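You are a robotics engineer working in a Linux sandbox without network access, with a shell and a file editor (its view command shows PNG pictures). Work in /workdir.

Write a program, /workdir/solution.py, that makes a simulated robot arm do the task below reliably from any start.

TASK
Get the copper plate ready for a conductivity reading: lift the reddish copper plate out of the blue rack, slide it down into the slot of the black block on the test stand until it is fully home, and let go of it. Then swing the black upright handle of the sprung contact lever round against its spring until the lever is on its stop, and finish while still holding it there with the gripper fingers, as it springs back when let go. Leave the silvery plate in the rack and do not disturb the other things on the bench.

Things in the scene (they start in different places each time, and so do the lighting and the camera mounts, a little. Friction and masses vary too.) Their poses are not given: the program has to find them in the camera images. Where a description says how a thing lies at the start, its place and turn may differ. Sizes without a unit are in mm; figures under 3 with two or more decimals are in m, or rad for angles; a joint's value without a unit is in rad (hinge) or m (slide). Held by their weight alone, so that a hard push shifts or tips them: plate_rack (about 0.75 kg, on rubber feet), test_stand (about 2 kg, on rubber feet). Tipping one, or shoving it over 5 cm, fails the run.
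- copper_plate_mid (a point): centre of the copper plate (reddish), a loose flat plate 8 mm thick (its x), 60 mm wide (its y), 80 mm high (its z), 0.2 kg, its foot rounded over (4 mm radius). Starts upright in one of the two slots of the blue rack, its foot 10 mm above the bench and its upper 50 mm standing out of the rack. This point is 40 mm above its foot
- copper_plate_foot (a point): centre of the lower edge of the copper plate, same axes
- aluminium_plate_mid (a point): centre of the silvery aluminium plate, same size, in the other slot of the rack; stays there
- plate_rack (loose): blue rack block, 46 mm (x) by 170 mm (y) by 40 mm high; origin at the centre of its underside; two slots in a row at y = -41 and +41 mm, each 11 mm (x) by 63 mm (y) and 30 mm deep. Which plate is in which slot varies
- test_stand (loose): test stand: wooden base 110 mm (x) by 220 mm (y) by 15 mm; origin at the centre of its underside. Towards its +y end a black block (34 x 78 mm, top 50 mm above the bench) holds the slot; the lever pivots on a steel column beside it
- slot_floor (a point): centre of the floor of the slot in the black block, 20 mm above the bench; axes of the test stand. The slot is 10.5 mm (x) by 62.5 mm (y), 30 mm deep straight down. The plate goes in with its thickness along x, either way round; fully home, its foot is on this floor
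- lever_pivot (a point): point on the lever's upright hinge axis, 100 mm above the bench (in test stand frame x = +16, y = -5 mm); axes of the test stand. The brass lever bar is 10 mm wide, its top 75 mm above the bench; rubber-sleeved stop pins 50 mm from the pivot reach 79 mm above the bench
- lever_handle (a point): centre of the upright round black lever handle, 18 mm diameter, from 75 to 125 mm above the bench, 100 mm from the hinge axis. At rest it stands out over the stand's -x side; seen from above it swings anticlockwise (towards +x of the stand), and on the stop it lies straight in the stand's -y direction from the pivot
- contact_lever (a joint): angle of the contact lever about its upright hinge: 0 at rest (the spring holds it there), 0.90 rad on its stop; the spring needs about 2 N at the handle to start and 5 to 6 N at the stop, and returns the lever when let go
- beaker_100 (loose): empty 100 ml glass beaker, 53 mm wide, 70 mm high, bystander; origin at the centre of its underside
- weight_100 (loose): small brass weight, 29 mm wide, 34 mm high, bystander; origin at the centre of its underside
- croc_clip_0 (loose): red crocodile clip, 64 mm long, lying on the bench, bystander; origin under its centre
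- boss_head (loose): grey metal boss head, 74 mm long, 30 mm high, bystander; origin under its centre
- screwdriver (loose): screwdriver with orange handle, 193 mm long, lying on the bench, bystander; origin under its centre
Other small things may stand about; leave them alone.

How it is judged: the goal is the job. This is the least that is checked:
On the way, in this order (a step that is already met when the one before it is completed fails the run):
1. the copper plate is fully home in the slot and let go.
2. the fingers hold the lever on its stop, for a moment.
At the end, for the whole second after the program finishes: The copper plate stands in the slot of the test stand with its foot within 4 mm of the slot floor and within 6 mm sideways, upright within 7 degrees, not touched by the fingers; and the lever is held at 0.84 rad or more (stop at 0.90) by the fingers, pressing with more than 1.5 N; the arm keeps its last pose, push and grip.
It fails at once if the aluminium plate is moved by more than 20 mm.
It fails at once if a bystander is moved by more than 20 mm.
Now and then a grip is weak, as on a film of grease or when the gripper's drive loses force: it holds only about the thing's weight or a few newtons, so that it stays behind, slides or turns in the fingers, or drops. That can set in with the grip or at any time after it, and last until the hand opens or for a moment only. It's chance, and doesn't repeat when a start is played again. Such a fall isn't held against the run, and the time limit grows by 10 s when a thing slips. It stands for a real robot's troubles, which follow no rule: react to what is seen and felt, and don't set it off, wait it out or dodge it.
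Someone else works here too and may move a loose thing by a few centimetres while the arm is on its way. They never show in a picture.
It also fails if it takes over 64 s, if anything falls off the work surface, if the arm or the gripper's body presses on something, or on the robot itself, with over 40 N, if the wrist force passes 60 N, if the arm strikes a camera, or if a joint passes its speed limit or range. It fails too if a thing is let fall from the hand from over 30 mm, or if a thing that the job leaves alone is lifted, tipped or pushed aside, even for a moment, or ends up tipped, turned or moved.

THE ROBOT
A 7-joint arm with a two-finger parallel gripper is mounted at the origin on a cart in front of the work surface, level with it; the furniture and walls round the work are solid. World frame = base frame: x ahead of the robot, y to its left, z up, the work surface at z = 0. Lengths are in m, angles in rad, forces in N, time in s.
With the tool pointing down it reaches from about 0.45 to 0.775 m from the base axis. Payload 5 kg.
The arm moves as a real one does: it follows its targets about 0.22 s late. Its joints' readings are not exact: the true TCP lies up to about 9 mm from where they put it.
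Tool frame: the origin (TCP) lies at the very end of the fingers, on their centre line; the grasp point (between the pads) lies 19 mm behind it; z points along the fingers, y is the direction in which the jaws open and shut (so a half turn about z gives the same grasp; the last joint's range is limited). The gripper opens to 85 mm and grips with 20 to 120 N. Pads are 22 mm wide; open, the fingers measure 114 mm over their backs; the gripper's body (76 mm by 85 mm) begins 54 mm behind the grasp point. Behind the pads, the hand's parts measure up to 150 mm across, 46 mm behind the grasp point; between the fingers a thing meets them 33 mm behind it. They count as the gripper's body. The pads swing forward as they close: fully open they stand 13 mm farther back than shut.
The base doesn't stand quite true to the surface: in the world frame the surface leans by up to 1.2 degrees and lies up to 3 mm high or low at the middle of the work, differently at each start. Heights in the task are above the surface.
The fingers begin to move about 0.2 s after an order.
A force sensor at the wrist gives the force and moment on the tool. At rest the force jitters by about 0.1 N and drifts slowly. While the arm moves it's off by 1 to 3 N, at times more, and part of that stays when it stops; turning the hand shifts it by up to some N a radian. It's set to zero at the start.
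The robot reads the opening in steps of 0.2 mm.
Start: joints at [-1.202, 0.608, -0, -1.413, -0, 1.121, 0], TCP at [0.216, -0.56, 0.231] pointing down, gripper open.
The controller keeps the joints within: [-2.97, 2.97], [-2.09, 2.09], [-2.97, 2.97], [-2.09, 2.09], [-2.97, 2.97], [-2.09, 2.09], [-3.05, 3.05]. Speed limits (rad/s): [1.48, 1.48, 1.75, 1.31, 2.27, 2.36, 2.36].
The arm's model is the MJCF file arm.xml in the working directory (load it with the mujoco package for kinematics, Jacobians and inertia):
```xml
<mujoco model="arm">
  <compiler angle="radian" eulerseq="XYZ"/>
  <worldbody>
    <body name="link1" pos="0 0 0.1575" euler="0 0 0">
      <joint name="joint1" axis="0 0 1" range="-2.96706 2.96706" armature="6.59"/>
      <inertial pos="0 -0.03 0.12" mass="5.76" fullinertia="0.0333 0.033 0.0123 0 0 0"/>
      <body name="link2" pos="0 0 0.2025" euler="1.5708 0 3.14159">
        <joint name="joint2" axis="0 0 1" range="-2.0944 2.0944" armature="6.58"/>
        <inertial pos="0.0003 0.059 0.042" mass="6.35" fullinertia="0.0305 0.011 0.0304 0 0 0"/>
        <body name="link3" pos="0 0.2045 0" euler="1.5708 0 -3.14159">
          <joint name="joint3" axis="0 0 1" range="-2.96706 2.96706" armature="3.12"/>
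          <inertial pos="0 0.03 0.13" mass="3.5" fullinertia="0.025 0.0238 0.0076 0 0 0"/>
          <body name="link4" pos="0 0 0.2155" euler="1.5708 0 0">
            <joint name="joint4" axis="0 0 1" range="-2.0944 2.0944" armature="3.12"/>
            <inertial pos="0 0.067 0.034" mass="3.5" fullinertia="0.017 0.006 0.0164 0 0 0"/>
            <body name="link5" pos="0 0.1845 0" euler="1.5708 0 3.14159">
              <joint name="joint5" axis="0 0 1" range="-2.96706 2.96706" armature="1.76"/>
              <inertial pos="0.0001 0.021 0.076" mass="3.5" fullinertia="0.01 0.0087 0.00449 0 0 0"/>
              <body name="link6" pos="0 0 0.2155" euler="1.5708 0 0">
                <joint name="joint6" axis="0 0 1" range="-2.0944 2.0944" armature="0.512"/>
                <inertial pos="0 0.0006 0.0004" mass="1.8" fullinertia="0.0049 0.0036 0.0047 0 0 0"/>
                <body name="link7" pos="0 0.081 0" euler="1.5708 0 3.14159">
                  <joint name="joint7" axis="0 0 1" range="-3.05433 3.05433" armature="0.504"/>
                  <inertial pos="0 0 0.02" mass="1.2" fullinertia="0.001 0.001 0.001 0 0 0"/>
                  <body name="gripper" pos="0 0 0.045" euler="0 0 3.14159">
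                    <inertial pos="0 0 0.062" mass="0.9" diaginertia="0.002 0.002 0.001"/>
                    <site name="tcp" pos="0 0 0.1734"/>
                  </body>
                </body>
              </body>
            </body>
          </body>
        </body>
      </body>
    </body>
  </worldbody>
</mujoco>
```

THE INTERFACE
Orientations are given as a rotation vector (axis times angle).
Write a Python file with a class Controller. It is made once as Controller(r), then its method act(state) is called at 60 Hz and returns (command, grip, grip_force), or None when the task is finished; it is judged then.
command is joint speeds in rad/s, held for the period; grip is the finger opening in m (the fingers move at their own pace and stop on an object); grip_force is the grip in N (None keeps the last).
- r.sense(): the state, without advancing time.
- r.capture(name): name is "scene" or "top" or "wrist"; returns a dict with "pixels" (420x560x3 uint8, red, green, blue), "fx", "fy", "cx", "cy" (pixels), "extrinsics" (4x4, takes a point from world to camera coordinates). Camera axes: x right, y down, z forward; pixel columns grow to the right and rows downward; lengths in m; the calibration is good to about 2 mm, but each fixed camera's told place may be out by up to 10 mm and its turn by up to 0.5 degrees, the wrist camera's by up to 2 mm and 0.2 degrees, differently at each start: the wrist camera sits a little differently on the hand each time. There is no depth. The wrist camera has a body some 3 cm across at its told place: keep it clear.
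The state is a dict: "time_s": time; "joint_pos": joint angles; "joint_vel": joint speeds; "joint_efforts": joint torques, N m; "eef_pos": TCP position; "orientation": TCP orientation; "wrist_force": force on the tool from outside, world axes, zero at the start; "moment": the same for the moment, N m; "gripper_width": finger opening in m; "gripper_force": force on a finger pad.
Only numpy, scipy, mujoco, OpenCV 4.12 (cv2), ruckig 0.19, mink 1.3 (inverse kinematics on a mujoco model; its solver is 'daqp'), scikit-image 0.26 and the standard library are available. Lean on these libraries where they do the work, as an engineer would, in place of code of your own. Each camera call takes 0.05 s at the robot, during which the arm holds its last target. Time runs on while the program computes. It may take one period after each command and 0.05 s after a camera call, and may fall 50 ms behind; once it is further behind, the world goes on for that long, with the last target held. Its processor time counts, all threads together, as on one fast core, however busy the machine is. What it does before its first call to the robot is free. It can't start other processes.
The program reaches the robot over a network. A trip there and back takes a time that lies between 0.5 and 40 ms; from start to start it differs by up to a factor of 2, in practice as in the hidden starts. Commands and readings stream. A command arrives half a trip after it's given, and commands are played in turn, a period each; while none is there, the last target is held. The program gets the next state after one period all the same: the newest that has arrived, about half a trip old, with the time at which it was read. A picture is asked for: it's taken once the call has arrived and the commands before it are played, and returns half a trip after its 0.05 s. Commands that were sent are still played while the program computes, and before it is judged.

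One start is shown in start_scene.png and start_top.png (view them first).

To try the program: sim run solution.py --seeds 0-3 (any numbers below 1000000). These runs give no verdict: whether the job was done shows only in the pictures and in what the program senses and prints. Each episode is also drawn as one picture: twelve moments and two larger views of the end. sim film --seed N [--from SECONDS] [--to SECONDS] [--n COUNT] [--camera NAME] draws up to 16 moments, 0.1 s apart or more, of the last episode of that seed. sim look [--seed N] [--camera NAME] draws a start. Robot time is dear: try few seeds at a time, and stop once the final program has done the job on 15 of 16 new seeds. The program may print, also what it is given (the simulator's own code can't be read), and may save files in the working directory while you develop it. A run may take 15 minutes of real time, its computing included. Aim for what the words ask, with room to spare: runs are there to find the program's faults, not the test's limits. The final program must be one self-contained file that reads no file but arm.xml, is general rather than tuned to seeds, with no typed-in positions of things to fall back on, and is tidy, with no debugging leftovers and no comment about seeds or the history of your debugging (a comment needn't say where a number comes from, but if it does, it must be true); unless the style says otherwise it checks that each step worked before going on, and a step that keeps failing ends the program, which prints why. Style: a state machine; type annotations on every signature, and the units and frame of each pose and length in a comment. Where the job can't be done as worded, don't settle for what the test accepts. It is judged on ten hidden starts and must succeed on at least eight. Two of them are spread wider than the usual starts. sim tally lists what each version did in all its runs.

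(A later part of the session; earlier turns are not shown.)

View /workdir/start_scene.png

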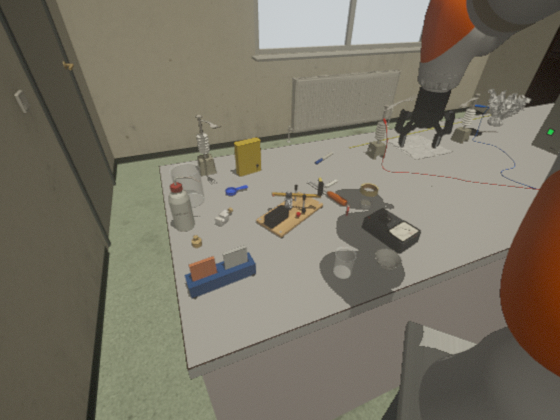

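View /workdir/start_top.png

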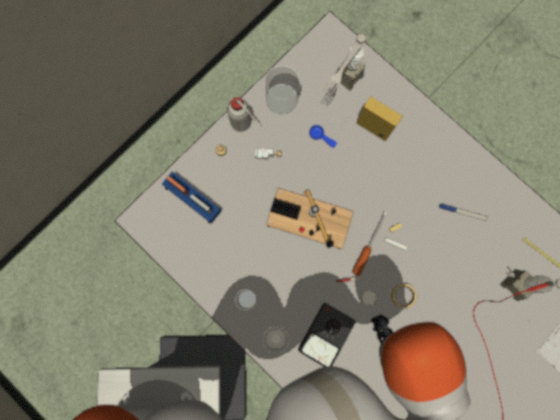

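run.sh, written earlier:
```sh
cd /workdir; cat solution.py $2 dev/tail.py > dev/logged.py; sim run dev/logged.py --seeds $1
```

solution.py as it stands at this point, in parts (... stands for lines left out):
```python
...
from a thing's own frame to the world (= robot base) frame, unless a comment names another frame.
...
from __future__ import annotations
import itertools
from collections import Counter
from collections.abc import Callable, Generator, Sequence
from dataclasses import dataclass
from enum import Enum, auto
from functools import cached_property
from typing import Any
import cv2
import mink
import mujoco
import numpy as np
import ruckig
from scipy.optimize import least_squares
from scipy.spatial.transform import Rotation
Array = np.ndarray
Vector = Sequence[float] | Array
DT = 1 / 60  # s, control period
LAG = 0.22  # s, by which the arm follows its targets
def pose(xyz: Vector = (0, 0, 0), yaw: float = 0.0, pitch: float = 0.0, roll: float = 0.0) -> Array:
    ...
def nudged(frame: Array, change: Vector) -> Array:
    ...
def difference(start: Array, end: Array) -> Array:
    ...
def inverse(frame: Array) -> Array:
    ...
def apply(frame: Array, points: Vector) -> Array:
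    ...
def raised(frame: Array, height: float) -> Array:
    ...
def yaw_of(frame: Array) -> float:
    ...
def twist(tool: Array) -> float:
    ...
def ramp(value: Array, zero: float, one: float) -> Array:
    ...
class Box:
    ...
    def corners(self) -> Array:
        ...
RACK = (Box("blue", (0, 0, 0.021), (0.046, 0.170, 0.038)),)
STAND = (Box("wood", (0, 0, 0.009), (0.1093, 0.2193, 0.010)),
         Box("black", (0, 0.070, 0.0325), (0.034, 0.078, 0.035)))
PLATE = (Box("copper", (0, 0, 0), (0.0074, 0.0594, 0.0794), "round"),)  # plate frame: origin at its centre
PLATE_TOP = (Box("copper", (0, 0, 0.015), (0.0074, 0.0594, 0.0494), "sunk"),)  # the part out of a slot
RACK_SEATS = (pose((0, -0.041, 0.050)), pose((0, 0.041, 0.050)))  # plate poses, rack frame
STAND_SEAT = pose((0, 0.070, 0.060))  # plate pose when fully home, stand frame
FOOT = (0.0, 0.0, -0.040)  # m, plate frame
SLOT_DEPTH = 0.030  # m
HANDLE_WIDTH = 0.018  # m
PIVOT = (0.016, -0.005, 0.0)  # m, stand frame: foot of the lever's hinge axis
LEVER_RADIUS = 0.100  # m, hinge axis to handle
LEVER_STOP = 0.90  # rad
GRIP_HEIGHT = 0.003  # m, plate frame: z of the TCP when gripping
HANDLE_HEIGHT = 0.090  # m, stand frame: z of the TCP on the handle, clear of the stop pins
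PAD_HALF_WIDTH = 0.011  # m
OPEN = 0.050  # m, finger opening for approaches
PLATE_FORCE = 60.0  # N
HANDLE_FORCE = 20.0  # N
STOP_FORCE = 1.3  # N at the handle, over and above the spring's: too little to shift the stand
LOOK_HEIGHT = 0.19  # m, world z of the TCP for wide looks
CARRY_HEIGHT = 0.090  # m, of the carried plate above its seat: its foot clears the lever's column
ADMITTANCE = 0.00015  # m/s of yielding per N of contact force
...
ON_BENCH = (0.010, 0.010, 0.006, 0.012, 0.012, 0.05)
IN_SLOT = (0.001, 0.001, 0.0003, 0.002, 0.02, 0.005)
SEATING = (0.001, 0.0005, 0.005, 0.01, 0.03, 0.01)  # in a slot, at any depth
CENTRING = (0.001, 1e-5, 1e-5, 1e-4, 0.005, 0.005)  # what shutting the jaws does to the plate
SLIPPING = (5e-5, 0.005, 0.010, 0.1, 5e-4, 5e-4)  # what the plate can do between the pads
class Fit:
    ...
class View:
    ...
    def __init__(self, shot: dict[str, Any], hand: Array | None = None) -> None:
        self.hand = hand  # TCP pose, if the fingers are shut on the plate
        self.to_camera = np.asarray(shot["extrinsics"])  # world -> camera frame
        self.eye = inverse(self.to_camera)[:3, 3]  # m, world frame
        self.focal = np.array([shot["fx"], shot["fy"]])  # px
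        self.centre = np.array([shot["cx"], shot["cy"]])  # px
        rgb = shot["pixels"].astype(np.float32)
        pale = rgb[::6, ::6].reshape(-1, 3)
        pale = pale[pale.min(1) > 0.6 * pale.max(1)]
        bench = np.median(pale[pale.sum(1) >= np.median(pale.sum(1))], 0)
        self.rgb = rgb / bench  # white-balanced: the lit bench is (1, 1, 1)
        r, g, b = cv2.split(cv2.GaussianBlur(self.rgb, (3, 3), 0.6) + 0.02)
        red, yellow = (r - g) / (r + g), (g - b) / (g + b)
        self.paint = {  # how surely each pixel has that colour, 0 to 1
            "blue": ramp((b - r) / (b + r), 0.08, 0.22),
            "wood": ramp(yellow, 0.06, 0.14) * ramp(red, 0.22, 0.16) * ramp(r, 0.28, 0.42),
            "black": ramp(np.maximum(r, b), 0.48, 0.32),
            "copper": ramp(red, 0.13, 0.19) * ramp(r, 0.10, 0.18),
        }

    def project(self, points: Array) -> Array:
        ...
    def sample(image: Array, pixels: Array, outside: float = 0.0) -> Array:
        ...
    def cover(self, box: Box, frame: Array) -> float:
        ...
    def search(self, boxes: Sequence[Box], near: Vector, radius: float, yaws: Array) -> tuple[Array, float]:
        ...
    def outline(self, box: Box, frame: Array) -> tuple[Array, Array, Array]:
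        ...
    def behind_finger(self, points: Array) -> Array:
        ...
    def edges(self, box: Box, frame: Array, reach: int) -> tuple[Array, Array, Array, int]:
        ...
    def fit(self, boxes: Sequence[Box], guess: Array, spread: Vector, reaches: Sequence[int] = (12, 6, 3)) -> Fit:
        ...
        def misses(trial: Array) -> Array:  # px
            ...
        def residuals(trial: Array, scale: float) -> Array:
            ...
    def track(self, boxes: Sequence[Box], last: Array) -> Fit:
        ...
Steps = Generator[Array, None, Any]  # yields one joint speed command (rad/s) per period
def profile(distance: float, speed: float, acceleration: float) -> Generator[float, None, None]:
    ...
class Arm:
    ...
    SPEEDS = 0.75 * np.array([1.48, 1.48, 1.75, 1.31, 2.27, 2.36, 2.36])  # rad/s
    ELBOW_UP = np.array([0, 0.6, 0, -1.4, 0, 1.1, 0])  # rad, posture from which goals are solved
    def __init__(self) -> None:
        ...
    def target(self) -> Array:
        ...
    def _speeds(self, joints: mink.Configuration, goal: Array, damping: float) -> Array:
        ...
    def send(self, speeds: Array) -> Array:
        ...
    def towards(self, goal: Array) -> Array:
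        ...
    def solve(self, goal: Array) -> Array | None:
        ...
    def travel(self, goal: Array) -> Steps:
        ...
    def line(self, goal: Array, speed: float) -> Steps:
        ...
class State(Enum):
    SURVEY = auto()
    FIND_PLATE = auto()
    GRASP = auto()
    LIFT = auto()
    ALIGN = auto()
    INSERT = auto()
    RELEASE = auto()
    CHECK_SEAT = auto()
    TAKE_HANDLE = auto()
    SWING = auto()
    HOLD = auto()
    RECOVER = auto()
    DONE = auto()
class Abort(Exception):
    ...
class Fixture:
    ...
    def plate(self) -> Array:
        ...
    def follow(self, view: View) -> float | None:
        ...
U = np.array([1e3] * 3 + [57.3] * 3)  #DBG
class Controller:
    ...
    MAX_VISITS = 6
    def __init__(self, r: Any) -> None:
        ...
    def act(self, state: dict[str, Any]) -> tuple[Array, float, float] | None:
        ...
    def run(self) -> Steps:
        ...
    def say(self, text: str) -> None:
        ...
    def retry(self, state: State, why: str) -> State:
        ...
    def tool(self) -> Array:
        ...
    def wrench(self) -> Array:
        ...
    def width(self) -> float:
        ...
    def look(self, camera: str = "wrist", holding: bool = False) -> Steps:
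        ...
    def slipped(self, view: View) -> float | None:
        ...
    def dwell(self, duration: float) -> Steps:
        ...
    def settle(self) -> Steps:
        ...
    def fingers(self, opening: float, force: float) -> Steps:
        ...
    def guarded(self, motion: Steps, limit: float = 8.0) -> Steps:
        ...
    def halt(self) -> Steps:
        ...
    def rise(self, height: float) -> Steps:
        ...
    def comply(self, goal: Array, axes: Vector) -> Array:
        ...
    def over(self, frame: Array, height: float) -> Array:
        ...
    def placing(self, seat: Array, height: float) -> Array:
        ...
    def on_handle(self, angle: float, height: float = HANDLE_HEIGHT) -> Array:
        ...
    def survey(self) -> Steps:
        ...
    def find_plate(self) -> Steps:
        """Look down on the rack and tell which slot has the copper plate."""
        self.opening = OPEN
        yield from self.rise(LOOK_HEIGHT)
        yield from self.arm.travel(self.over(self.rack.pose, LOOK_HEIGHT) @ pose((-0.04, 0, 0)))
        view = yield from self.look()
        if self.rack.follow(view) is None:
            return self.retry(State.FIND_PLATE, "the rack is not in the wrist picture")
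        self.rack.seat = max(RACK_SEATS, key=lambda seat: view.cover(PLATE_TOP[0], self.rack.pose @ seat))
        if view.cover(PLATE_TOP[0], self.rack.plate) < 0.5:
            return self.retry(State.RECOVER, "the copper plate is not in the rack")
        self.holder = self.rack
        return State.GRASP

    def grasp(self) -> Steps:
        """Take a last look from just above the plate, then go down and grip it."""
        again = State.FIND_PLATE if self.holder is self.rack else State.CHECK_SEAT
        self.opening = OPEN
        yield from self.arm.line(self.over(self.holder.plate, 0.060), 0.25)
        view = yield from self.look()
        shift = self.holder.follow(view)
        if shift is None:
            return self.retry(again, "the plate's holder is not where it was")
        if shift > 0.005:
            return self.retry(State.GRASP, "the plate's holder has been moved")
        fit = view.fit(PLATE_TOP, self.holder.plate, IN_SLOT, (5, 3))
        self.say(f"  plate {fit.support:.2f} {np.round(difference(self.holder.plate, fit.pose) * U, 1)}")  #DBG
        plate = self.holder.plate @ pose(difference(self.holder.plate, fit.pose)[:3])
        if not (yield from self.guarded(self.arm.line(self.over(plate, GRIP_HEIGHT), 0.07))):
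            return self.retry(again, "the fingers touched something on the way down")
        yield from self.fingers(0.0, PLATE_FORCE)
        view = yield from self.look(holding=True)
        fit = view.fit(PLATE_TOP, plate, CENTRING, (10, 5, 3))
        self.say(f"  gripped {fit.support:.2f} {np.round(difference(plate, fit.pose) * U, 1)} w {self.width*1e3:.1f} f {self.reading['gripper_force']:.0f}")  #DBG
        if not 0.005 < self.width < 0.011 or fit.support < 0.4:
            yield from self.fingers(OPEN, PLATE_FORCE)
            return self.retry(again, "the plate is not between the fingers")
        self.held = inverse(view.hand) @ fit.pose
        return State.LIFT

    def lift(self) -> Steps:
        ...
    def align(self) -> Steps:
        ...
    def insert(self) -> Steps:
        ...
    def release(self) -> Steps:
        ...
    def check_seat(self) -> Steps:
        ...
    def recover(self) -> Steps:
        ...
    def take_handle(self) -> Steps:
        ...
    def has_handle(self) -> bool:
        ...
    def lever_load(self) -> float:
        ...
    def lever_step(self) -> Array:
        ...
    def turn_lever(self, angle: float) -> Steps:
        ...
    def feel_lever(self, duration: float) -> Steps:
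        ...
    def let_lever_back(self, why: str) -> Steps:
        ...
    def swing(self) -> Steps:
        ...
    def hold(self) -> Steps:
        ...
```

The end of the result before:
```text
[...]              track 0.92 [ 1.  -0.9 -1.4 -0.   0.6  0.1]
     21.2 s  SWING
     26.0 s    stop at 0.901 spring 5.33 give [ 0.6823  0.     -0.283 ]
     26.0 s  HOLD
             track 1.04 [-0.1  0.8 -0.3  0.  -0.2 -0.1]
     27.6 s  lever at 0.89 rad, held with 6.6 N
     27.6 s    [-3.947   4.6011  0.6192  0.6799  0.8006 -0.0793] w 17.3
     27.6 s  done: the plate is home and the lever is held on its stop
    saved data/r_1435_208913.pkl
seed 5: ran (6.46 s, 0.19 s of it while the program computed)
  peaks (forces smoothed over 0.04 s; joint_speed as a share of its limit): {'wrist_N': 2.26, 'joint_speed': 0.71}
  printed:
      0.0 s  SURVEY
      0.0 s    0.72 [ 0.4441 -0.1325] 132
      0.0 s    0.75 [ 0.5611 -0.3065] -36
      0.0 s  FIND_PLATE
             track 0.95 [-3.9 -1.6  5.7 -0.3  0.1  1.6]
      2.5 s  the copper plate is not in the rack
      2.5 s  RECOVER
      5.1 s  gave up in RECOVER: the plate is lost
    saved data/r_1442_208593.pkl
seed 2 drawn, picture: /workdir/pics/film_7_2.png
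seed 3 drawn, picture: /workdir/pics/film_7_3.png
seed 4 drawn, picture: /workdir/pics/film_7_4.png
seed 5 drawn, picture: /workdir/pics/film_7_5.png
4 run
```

```bash
cd /workdir; cat > dev/a7.py <<'E'
import pickle,sys,numpy as np,time
sys.path.insert(0,'.'); from solution import *
I=[]
for a in sys.argv[1:]:
    f,k=a.split(':'); shots=pickle.load(open('data/'+f+'.pkl','rb'))[0]; c=shots[int(k)][1]
    v=View(c); I.append(np.hstack([c['pixels'][...,::-1],(np.dstack([v.paint[n] for n in('blue','wood','copper')])*255).astype(np.uint8),(np.dstack([v.paint['black']]*3)*255).astype(np.uint8)]))
cv2.imwrite('m1.png',np.vstack(I))
E
python dev/a7.py r_1442_208593:1 r_1435_208913:6 r_1434_208889:6 r_1433_208888:7; python -c "
import pickle,sys,numpy as np
sys.path.insert(0,'.'); from solution import *
np.set_printoptions(precision=2,suppress=True)
s=pickle.load(open('data/r_1442_208593.pkl','rb'))[0]; v=View(s[1][1]); K=s[2][3]['rack']
for seat in RACK_SEATS:
  for z in (0,.02,.039):
    u,w=v.project(apply(K@seat,(0,0,z))).round().astype(int); print(s[1][1]['pixels'][w,u],v.rgb[w,u])
"
```

View /workdir/m1.png

```text
[144 140 126] [0.62 0.63 0.62]
[142 138 126] [0.61 0.62 0.62]
[139 135 123] [0.59 0.61 0.6 ]
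[237 167  85] [1.01 0.75 0.42]
[237 162  84] [1.01 0.73 0.41]
[237 161  82] [1.01 0.72 0.4 ]
```

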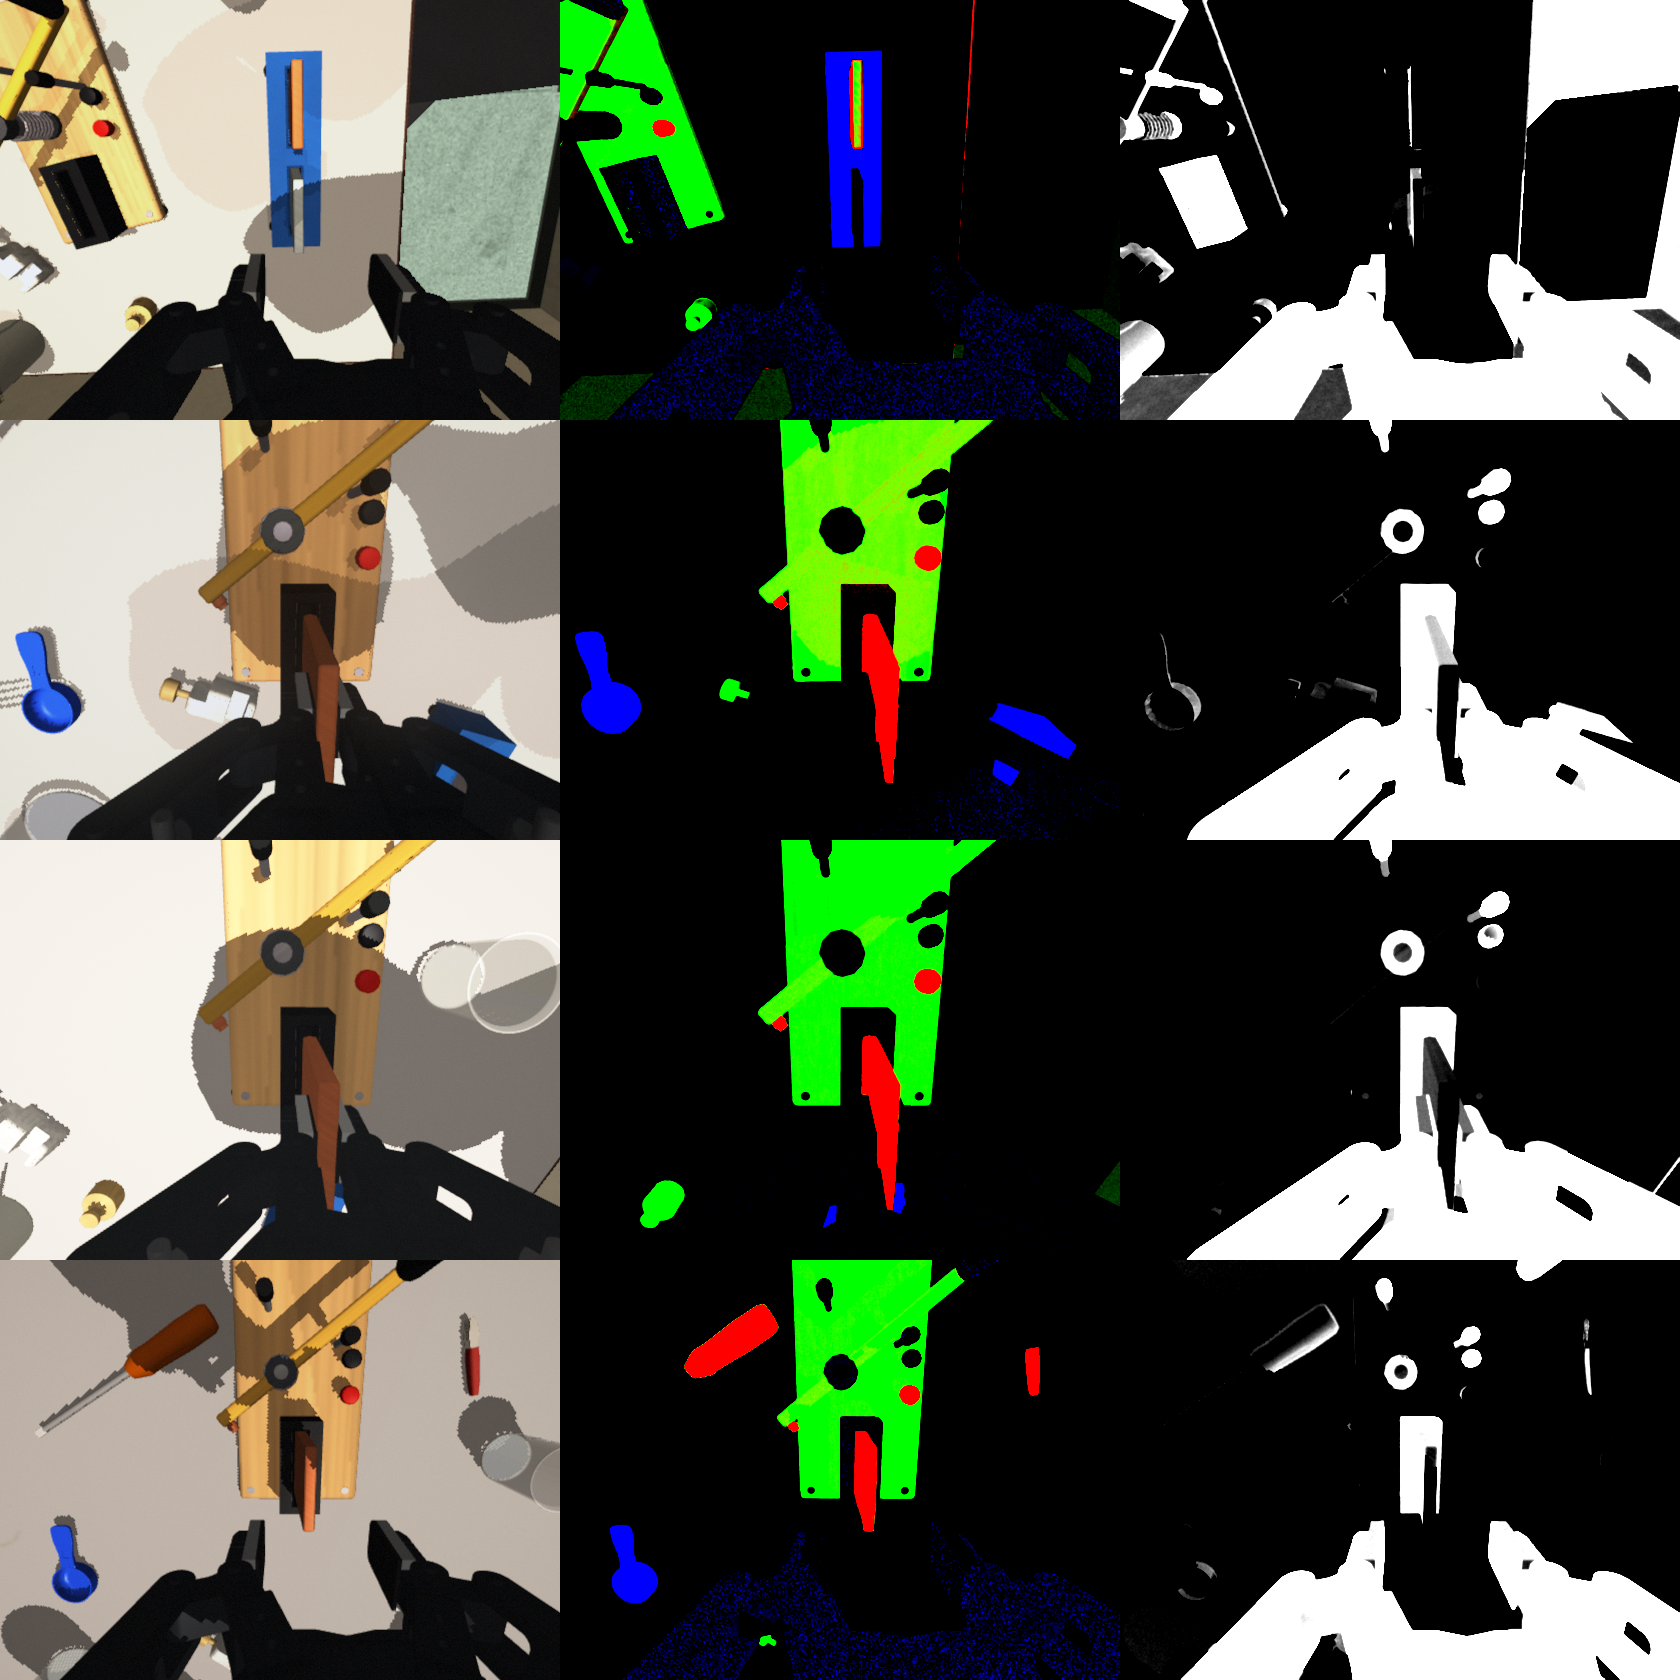

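```bash
cd /workdir; python - <<'E'
s=open('solution.py').read()
s=s.replace('''"blue": ramp((b - r) / (b + r), 0.08, 0.22),''','''"blue": ramp((b - r) / (b + r), 0.08, 0.22) * ramp(b, 0.08, 0.16),''')
s=s.replace('''            "copper": ramp(red, 0.13, 0.19) * ramp(r, 0.10, 0.18),
''','''            # Half marks for any warm colour, as glare can make copper as pale as wood.
            "copper": 0.6 * (ramp(red, 0.15, 0.21) + ramp((r - b) / (r + b), 0.14, 0.26)) * ramp(r, 0.10, 0.18),
''')
s=s.replace("self.rack.plate) < 0.5:","self.rack.plate) < 0.35:")
s=s.replace("pose(difference(self.holder.plate, fit.pose)[:3])","pose((0, difference(self.holder.plate, fit.pose)[1], 0))")
s=s.replace("how surely each pixel has that colour, 0 to 1","how surely each pixel has that colour, from 0 to about 1")
open('solution.py','w').write(s)
E
bash dev/run.sh 5-12 > out1.txt; grep -vE '^ +[0-9.]+ s  [A-Z_]+$' out1.txt
```

```text
seed 5: ran (30.22 s, 0.23 s of it while the program computed)
  peaks (forces smoothed over 0.04 s; joint_speed as a share of its limit): {'wrist_N': 7.99, 'joint_speed': 0.71}
  printed:
      0.0 s    0.72 [ 0.4441 -0.1325] 132
      0.0 s    0.75 [ 0.5611 -0.3065] -36
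             track 0.95 [-3.9 -1.6  5.7 -0.3  0.1  1.6]
             track 0.76 [ 0.2  0.4 -0.6  0.2 -0.1  0.1]
      3.8 s    plate 0.93 [-0.1  0.4 -0.  -0.   0.3 -0. ]
      5.9 s    gripped 0.97 [ 1.2 -0.   0.   0.   0.2  0.1] w 7.2 f 61
      6.7 s    held 0.82 [-0.   0.2  0.3 -0.3  0.  -0. ] w 7.2 f 60
             track 0.76 [10.1  2.7  4.3  0.  -0.3  2.7]
      9.2 s    held 0.79 [-0.   0.7 -0.   0.8  0.   0. ] w 7.2 f 60
             track 0.73 [ 0.   0.7 -0.4  0.3 -0.3 -0. ]
     10.6 s    held 0.85 [-0.  -0.1  0.3 -1.6  0.  -0. ] w 7.2 f 60
     14.2 s    ins h 0.5 [-0.9136 -0.1957  5.0187  0.0645  0.0993  0.0123] give [0.0021 0.     0.    ]
     14.2 s    foot [ 0.1481 -0.0175  1.4063]
             track 0.86 [ 0.1 -0.6  0.5 -0.4  0.2  0. ]
     16.5 s    seated 0.94 [-1.6  0.   1.3 -0.  -3.4  0.1]
             track 0.91 [ 3.3  0.4 -1.6 -0.   0.6  0. ]
     27.2 s    stop at 0.944 spring 5.20 give [1.0207 0.     0.0028]
             track 0.98 [ 2.3  1.1 -0.5  0.3 -0.4  1.6]
     28.8 s  lever at 0.89 rad, held with 6.5 N
     28.8 s    [-3.4279  2.6885 -0.0307  0.3147  0.4976 -0.2226] w 17.3
     28.8 s  done: the plate is home and the lever is held on its stop
    saved data/r_1551_209847.pkl
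seed 6: ran (29.52 s, 0.2 s of it while the program computed)
  peaks (forces smoothed over 0.04 s; joint_speed as a share of its limit): {'wrist_N': 10.82, 'joint_speed': 0.71}
  printed:
      0.0 s    0.58 [ 0.4844 -0.1333] 108
      0.0 s    0.53 [ 0.4424 -0.3493] -30
             track 0.93 [ 1.3 -7.5  9.4 -0.1  0.   2.4]
             track 0.80 [ 0.5  0.5 -0.5  0.5 -0.   0.1]
      4.0 s    plate 0.95 [ 0.1 -0.4  0.   0.   0.4  0. ]
      6.0 s    gripped 1.00 [ 1.5 -0.   0.   0.   0.1  0.1] w 7.2 f 61
      6.8 s    held 0.81 [-0.   0.5  0.1 -0.2  0.   0. ] w 7.2 f 60
             track 0.78 [ 3.3 -0.5 10.1 -0.6 -0.2 -0.1]
      9.1 s    held 0.89 [-0.   0.6  0.   0.2  0.   0. ] w 7.2 f 60
             track 0.73 [-0.   0.9 -0.4  0.1 -0.2  0.1]
     10.6 s    held 0.86 [-0.   0.7  0.2  0.   0.   0. ] w 7.2 f 60
     14.4 s    ins h -0.9 [-0.1709  0.9564  6.5846  0.1791  0.1485 -0.0089] give [-0.0005 -0.0048  0.    ]
     14.5 s    foot [0.0683 0.0337 0.0219]
             track 0.88 [ 0.1 -0.8  0.7 -0.2  0.1 -0. ]
     16.8 s    seated 1.00 [-1.7 -0.1  0.4  0.  -3.3  0.1]
             track 0.82 [ 1.  -2.  -0.7  0.3  0.7 -0.1]
     26.6 s    stop at 0.907 spring 4.89 give [ 0.7523  0.     -0.3425]
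             track 1.03 [ 0.6  1.  -1.  -0.2 -0.1  0. ]
     28.2 s  lever at 0.89 rad, held with 6.2 N
     28.2 s    [-3.808   3.0412  0.384   0.6104  0.8356 -0.1477] w 17.3
     28.2 s  done: the plate is home and the lever is held on its stop
    saved data/r_1556_209852.pkl
seed 7: ran (28.58 s, 0.21 s of it while the program computed)
  peaks (forces smoothed over 0.04 s; joint_speed as a share of its limit): {'wrist_N': 9.0, 'joint_speed': 0.71}
  printed:
      0.0 s    0.72 [ 0.5778 -0.1657] 138
      0.0 s    0.78 [ 0.5298 -0.3997] -36
             track 0.94 [-4.5 -2.9 10.3 -0.4  0.1 -0.3]
             track 0.95 [ 0.3 -0.4 -0.1 -0.4  0.2  0. ]
      3.6 s    plate 1.00 [-0.   0.2 -0.  -0.   0.6 -0. ]
      5.7 s    gripped 0.94 [ 0.1 -0.   0.   0.   0.1  0. ] w 7.2 f 61
      6.4 s    held 0.78 [-0.   0.3  0.5 -0.2  0.  -0. ] w 7.2 f 61
             track 0.69 [ 5.7  0.2  6.3  0.3 -0.8  0.8]
      8.5 s    held 0.78 [-0.   0.6  0.1  0.1  0.  -0. ] w 7.2 f 60
             track 0.66 [-0.   0.6 -0.5  0.3 -0.2  0. ]
      9.9 s    held 0.77 [-0.   0.9  0.2 -0.3  0.  -0. ] w 7.2 f 60
     13.6 s    ins h -0.0 [-0.196   0.4396  5.7623  0.1404  0.1483  0.0127] give [-0.0004 -0.0003  0.    ]
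     13.6 s    foot [0.0685 0.0393 0.922 ]
             track 0.78 [ 0.  -0.6  0.5 -0.4  0.3  0. ]
     15.9 s    seated 1.00 [-1.6 -0.1  0.4  0.  -3.  -0.1]
             track 0.85 [-0.3 -1.3 -1.7 -0.   0.7  0.1]
     25.6 s    stop at 0.904 spring 5.05 give [-0.1291  0.     -0.257 ]
             track 0.84 [ 0.2  0.5 -0.6  0.  -0.1 -0.2]
     27.2 s  lever at 0.89 rad, held with 6.3 N
     27.2 s    [-4.771   4.364   0.2383  0.7529  0.7563  0.0208] w 17.3
     27.2 s  done: the plate is home and the lever is held on its stop
    saved data/r_1554_209834.pkl
seed 8: ran (29.64 s, 0.26 s of it while the program computed)
  peaks (forces smoothed over 0.04 s; joint_speed as a share of its limit): {'wrist_N': 7.73, 'joint_speed': 0.71}; upsets: ['test_stand was moved 16 mm at 4.9 s']
  printed:
      0.0 s    0.67 [ 0.6641 -0.1851] 120
      0.0 s    0.72 [ 0.5171 -0.3531] -18
             track 0.92 [ 0.1 -7.9  4.8  0.   0.   2.1]
             track 0.82 [-0.2  0.1 -1.   0.4  0.1  0.2]
      3.9 s    plate 0.95 [ 0.1 -0.2  0.  -0.   0.8 -0.1]
      5.8 s    gripped 0.97 [ 0.1 -0.   0.   0.   0.1  0.1] w 7.2 f 61
      6.6 s    held 0.78 [-0.   0.1  0.1 -0.1  0.  -0. ] w 7.2 f 60
             track 0.79 [12.4 17.7  5.7 -0.5 -0.2  2. ]
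      8.9 s    held 0.83 [-0.   0.8 -0.2  1.7  0.   0. ] w 7.2 f 60
             track 0.75 [ 0.1  0.3 -0.5 -0.2 -0.4  0.1]
     10.4 s    held 0.83 [-0.  -0.2  0.3 -2.2  0.  -0. ] w 7.2 f 60
     14.3 s    ins h -0.8 [-0.1861 -0.2778  5.2768  0.0231  0.1758  0.0055] give [ 0.     -0.0131  0.    ]
     14.4 s    foot [ 0.0239 -0.0256  0.0508]
             track 0.82 [ 0.  -0.3  0.6  0.1  0.2 -0.1]
     16.7 s    seated 0.97 [-1.4 -0.   0.9 -0.  -2.3  0.1]
             track 0.87 [-0.4 -2.2 -1.3 -0.2  0.4  0.1]
     26.6 s    stop at 0.914 spring 5.05 give [ 0.2234  0.     -0.184 ]
             track 1.02 [ 0.5  0.7 -0.3  0.2  0.  -0.1]
     28.2 s  lever at 0.90 rad, held with 6.3 N
     28.2 s    [-4.9338  2.1763  0.3424  0.3167  0.9539 -0.0933] w 17.3
     28.2 s  done: the plate is home and the lever is held on its stop
    saved data/r_1552_209849.pkl
seed 9: ran (28.62 s, 0.28 s of it while the program computed)
  peaks (forces smoothed over 0.04 s; joint_speed as a share of its limit): {'wrist_N': 6.37, 'joint_speed': 0.71}; upsets: ['test_stand was moved 22 mm at 7.8 s']
  printed:
      0.0 s    0.57 [ 0.6181 -0.1614] 156
      0.0 s    0.73 [ 0.4711 -0.4254] -18
             track 0.95 [ 2.9  7.9  3.3  0.2 -0.   1.7]
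             track 0.68 [0.1 0.6 0.1 0.3 0.1 0.1]
      3.6 s    plate 0.85 [-0.  -0.7  0.   0.   0.1  0. ]
      5.5 s    gripped 0.87 [ 1.4 -0.   0.   0.   0.2  0.1] w 7.2 f 61
      6.2 s    held 0.68 [-0.   0.9 -0.1  2.6 -0.   0. ] w 7.2 f 60
             track 0.79 [-16.  -27.8   7.6  -1.1  -0.4   1.7]
      8.3 s    held 0.66 [ 0.  -0.9  0.4 -1.9 -0.  -0. ] w 7.2 f 60
             track 0.71 [ 0.1  0.6 -0.5  0.2  0.   0. ]
     10.0 s    held 0.85 [-0.   0.  -0.  -0.1  0.  -0. ] w 7.2 f 60
     13.5 s    ins h 0.1 [-0.3659  0.6974  4.3876  0.0915  0.0722 -0.0064] give [0.     0.0002 0.    ]
     13.6 s    foot [ 0.0073 -0.007   0.933 ]
             track 0.84 [-0.1 -1.   0.9 -0.3  0.2 -0.1]
     15.8 s    seated 0.97 [-1.2  0.   1.4 -0.  -2.   0.2]
             track 0.75 [ 1.8 -1.  -0.8  0.6  0.3 -0. ]
     25.6 s    stop at 0.906 spring 5.25 give [ 1.5029  0.     -0.4795]
             track 1.01 [ 0.5  1.8 -0.7 -0.1  0.2  0.1]
     27.2 s  lever at 0.88 rad, held with 6.6 N
     27.2 s    [-4.0691  2.1834  0.2015  0.4226  0.9548 -0.2108] w 17.3
     27.2 s  done: the plate is home and the lever is held on its stop
    saved data/r_1583_210238.pkl
seed 10: ran (29.35 s, 0.23 s of it while the program computed)
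  peaks (forces smoothed over 0.04 s; joint_speed as a share of its limit): {'wrist_N': 7.66, 'joint_speed': 0.71}
  printed:
      0.0 s    0.68 [ 0.4934 -0.1786] 132
      0.0 s    0.61 [ 0.5624 -0.3256] -36
             track 0.94 [-9.7  1.2  6.8 -0.1  0.   1. ]
             track 0.94 [ 0.7 -0.4  0.1  0.1 -0.1  0.1]
      3.7 s    plate 1.00 [-0.1 -0.2  0.   0.   0.5 -0.1]
      5.7 s    gripped 0.91 [-0.5 -0.   0.   0.   0.1  0.1] w 7.2 f 61
      6.5 s    held 0.78 [-0.   0.   0.3  0.1  0.  -0. ] w 7.2 f 60
             track 0.77 [ 8.5 -2.1  5.9 -0.6 -0.2 -1.9]
      8.7 s    held 0.89 [-0.   0.3 -0.2  0.9  0.   0. ] w 7.2 f 60
             track 0.76 [-0.1  0.5 -0.3  0.1 -0.2  0.1]
     10.1 s    held 0.81 [-0.   0.5  0.1  0.3  0.  -0. ] w 7.2 f 60
     13.8 s    ins h -0.0 [-0.8848  0.128   5.3392  0.069   0.173   0.0121] give [-0.0003  0.      0.    ]
     13.9 s    foot [ 0.0679 -0.0144  0.8928]
             track 0.88 [ 0.3 -0.5  0.5 -0.2  0.1 -0. ]
     16.1 s    seated 1.00 [ 1.7  0.  -0.1 -0.   1.9 -0.2]
             track 0.86 [-2.2 -1.9 -0.9  0.3  0.6  0. ]
     26.4 s    stop at 0.925 spring 4.92 give [-1.0732  0.     -0.0725]
             track 0.98 [ 0.7 -1.2 -0.7 -0.  -0.2  0. ]
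     28.0 s  lever at 0.91 rad, held with 6.1 N
     28.0 s    [-4.1184  2.4608  0.0389  0.4363  0.8536 -0.1404] w 17.3
     28.0 s  done: the plate is home and the lever is held on its stop
    saved data/r_1586_210265.pkl
seed 11: ran (29.3 s, 0.3 s of it while the program computed)
  peaks (forces smoothed over 0.04 s; joint_speed as a share of its limit): {'wrist_N': 8.66, 'joint_speed': 0.71}
  printed:
      0.0 s    0.61 [ 0.4588 -0.1831] 102
      0.0 s    0.79 [ 0.5248 -0.3721] -42
             track 0.95 [ -1.8 -21.3  -0.5  -0.4   0.1  -2.8]
             track 0.95 [ 0.5 -0.4 -0.2 -0.3  0.2  0. ]
      4.0 s    plate 1.00 [ 0.1  0.1 -0.   0.   0.7 -0. ]
      6.1 s    gripped 0.97 [ 1.3 -0.   0.   0.   0.1  0.1] w 7.2 f 61
      6.8 s    held 0.81 [-0.   0.4  0.3 -0.   0.   0. ] w 7.2 f 60
             track 0.80 [16.7 10.6  2.5 -0.1 -1.3 -0.1]
      9.2 s    held 0.87 [-0.   0.3 -0.   0.   0.   0. ] w 7.2 f 60
             track 0.74 [ 0.   0.5 -0.8 -0.2 -0.1  0.1]
     10.6 s    held 0.81 [-0.   0.6  0.   0.   0.   0. ] w 7.2 f 60
     14.3 s    ins h 0.0 [-0.1838  0.8648  5.5407  0.1269  0.1418  0.0041] give [ 0.     -0.0001  0.    ]
     14.3 s    foot [0.083  0.0403 1.0034]
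             track 0.86 [-0.  -0.4  0.5 -0.2  0.1 -0.1]
     16.6 s    seated 1.00 [-1.5 -0.1  0.6  0.  -2.6  0. ]
             track 0.89 [ 1.7 -4.5 -1.9  0.1  0.5  0.2]
     26.3 s    stop at 0.901 spring 5.26 give [ 0.8892  0.     -0.4417]
             track 1.03 [ 1.6  1.  -0.2  0.4  0.2 -0.3]
     27.9 s  lever at 0.87 rad, held with 6.7 N
     27.9 s    [-2.9968  3.9089  0.1415  0.4509  0.5705 -0.198 ] w 17.3
     27.9 s  done: the plate is home and the lever is held on its stop
    saved data/r_1589_210254.pkl
seed 12: ran (29.39 s, 0.28 s of it while the program computed)
  peaks (forces smoothed over 0.04 s; joint_speed as a share of its limit): {'wrist_N': 9.03, 'joint_speed': 0.71}
  printed:
      0.0 s    0.65 [ 0.5754 -0.0656] 138
      0.0 s    0.74 [ 0.4734 -0.3596] -36
             track 0.95 [-9.3  0.6  4.8 -0.3  0.1  3. ]
             track 0.95 [ 0.3 -0.3  0.3 -0.   0.3  0.1]
      3.7 s    plate 1.00 [ 0.3 -0.1 -0.   0.   1.4  0. ]
      5.8 s    gripped 0.97 [ 0.6 -0.   0.   0.   0.1  0. ] w 7.2 f 61
      6.5 s    held 0.80 [-0.   0.2  0.2  0.1  0.  -0. ] w 7.2 f 60
             track 0.75 [10.7 -5.2  6.7 -0.4 -1.7 -0.9]
      8.8 s    held 0.87 [-0.   0.9 -0.   1.5  0.   0. ] w 7.2 f 60
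             track 0.75 [-0.3  0.6 -0.5  0.2 -0.2  0. ]
     10.2 s    held 0.84 [-0.  -0.3  0.2 -1.5  0.  -0. ] w 7.2 f 60
     13.9 s    ins h 0.2 [-0.7251  0.3308  6.0682  0.0686  0.1824  0.0072] give [-0.0005  0.      0.    ]
     13.9 s    foot [ 0.0485 -0.0123  1.1105]
             track 0.85 [ 0.2 -0.5  0.7 -0.3  0.2 -0. ]
     16.2 s    seated 0.97 [-1.7 -0.   1.5 -0.  -3.6  0.1]
             track 0.90 [ 0.8 -0.2 -1.5 -0.2  0.8  0.1]
     26.4 s    stop at 0.921 spring 5.25 give [ 0.6648  0.     -0.4931]
             track 1.03 [ 1.3  0.5 -0.2  0.2  0.5  0.6]
     28.0 s  lever at 0.88 rad, held with 6.5 N
     28.0 s    [-4.1263  3.5565  0.2295  0.4285  0.6855 -0.1191] w 17.3
     28.0 s  done: the plate is home and the lever is held on its stop
    saved data/r_1593_210245.pkl
seed 5 drawn, picture: /workdir/pics/film_15_5.png
seed 6 drawn, picture: /workdir/pics/film_15_6.png
seed 7 drawn, picture: /workdir/pics/film_15_7.png
seed 8 drawn, picture: /workdir/pics/film_15_8.png
seed 9 drawn, picture: /workdir/pics/film_15_9.png
seed 10 drawn, picture: /workdir/pics/film_15_10.png
seed 11 drawn, picture: /workdir/pics/film_15_11.png
seed 12 drawn, picture: /workdir/pics/film_15_12.png
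8 run
```

```bash
cd /workdir; cat > dev/a8.py <<'E'
import pickle,sys,numpy as np
sys.path.insert(0,'.'); from solution import *
for f in sys.argv[1:]:
    shots,log,txt=pickle.load(open('data/'+f+'.pkl','rb'))
    S=[s for s in shots if s[0].startswith('HOLD')][0][3]['stand']; pv=apply(S,PIVOT)
    L=[l[0] for l in log if l[2] in('SWING','HOLD')]; i0=[i for i,l in enumerate(log) if l[2]=='SWING'][0]
    rest=np.mean([np.r_[l[0]['wrist_force'],l[0]['moment']] for l in log[i0-45:i0-36]],0)
    o=[]
    for st in L:
        w=np.r_[st['wrist_force'],st['moment']]-rest; r=st['eef_pos']-pv; x,y,_=apply(inverse(S),st['eef_pos'])-PIVOT
        o.append((.9+np.arctan2(x,-y),-(np.cross(r,w[:3])+w[3:])[2]/.1))
    o=np.array(o)[140:]; n=len(o)//6*6; m=o[:n].reshape(-1,6,2)
    print(f,' '.join(f'{a:.3f}:{b:.1f}' for a,b in m.mean(1)),'sd',m.std(1)[:,1].mean().round(2))
E
python dev/a8.py r_1551_209847 r_1593_210245
cat > dev/drop.py <<'E'

_B0=Controller
class Controller(_B0):
    def act(s,st):
        if not hasattr(s,'_when'):
            import os; s._when=float(open('dev/when.txt').read()); s._t0=None; s._did=None
        o=super().act(st)
        if s._t0 is None and s._st=='ALIGN': s._t0=st['time_s']
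        if o is not None and s._t0 is not None and s._did is None and st['time_s']>s._t0+s._when: s._did=st['time_s']; print('INJECT',st['time_s'])
        if o is not None and s._did is not None and st['time_s']<s._did+.25: return o[0],.014,o[2]
        return o
E
echo 0.3 > dev/when.txt; bash dev/run.sh 4 dev/drop.py | tail -12; echo 1.2 > dev/when.txt; bash dev/run.sh 7 dev/drop.py | tail -12
```

```text
r_1551_209847 0.772:5.8 0.799:5.4 0.818:5.6 0.828:5.2 0.833:5.0 0.834:5.2 0.835:5.1 0.836:5.2 0.836:5.2 0.836:5.2 0.836:5.2 0.837:5.0 0.840:5.1 0.844:5.2 0.847:4.9 0.851:4.8 0.855:5.1 0.859:5.2 0.863:5.2 0.867:5.2 0.871:5.2 0.875:5.2 0.879:5.4 0.883:5.5 0.887:5.9 0.891:5.8 0.895:5.9 0.899:5.8 0.904:6.0 0.908:6.1 0.912:6.3 0.916:6.5 0.920:6.5 0.924:6.2 0.928:6.3 0.932:6.8 0.935:6.6 0.935:5.5 0.934:5.2 0.933:5.2 0.933:5.3 0.934:5.3 0.934:5.2 0.934:5.4 0.934:5.7 0.935:5.9 0.935:6.1 0.935:6.2 0.935:6.4 0.935:6.5 0.935:6.5 sd 0.12
r_1593_210245 0.773:5.4 0.800:4.9 0.818:4.7 0.828:4.9 0.833:5.3 0.834:5.3 0.835:5.2 0.836:5.2 0.836:5.2 0.836:5.2 0.836:5.3 0.837:5.2 0.840:5.1 0.844:5.3 0.847:5.6 0.851:5.4 0.855:5.3 0.859:5.4 0.863:5.3 0.867:5.0 0.871:5.2 0.875:5.5 0.879:5.5 0.883:6.2 0.887:6.4 0.891:6.5 0.895:6.4 0.899:6.0 0.903:6.4 0.907:6.8 0.911:6.5 0.911:5.7 0.910:5.2 0.910:5.3 0.910:5.2 0.910:5.3 0.910:5.2 0.911:5.4 0.911:5.6 0.911:5.8 0.911:6.2 0.911:6.3 0.911:6.3 0.912:6.5 0.912:6.5 sd 0.14
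      5.8 s    gripped 0.94 [ 0.7 -0.   0.   0.   0.1  0.1] w 7.2 f 61
      5.8 s  LIFT
      6.5 s    held 0.77 [-0.   0.3  0.2 -0.2  0.   0. ] w 7.2 f 60
      7.4 s  ALIGN
    INJECT 7.75
             track 0.88 [18.1  4.8  7.6 -0.8 -0.5  1.8]
      8.8 s  the plate has dropped
      8.8 s  RECOVER
     11.3 s  gave up in RECOVER: the plate is lost
    saved data/r_1703_210904.pkl
seed 4 drawn, picture: /workdir/pics/film_16_4.png
1 run
      7.2 s  ALIGN
    INJECT 8.425
             track 0.69 [ 5.6  0.2  6.1  0.3 -0.8  0.8]
      8.5 s    held 0.78 [-0.  -0.6  0.  -1.2  0.  -0. ] w 7.2 f 60
      9.8 s  the plate touched something on the way down
      9.8 s  ALIGN
      9.8 s  the plate has dropped
      9.8 s  RECOVER
     12.3 s  gave up in RECOVER: the plate is lost
    saved data/r_1725_211143.pkl
seed 7 drawn, picture: /workdir/pics/film_17_7.png
1 run
```

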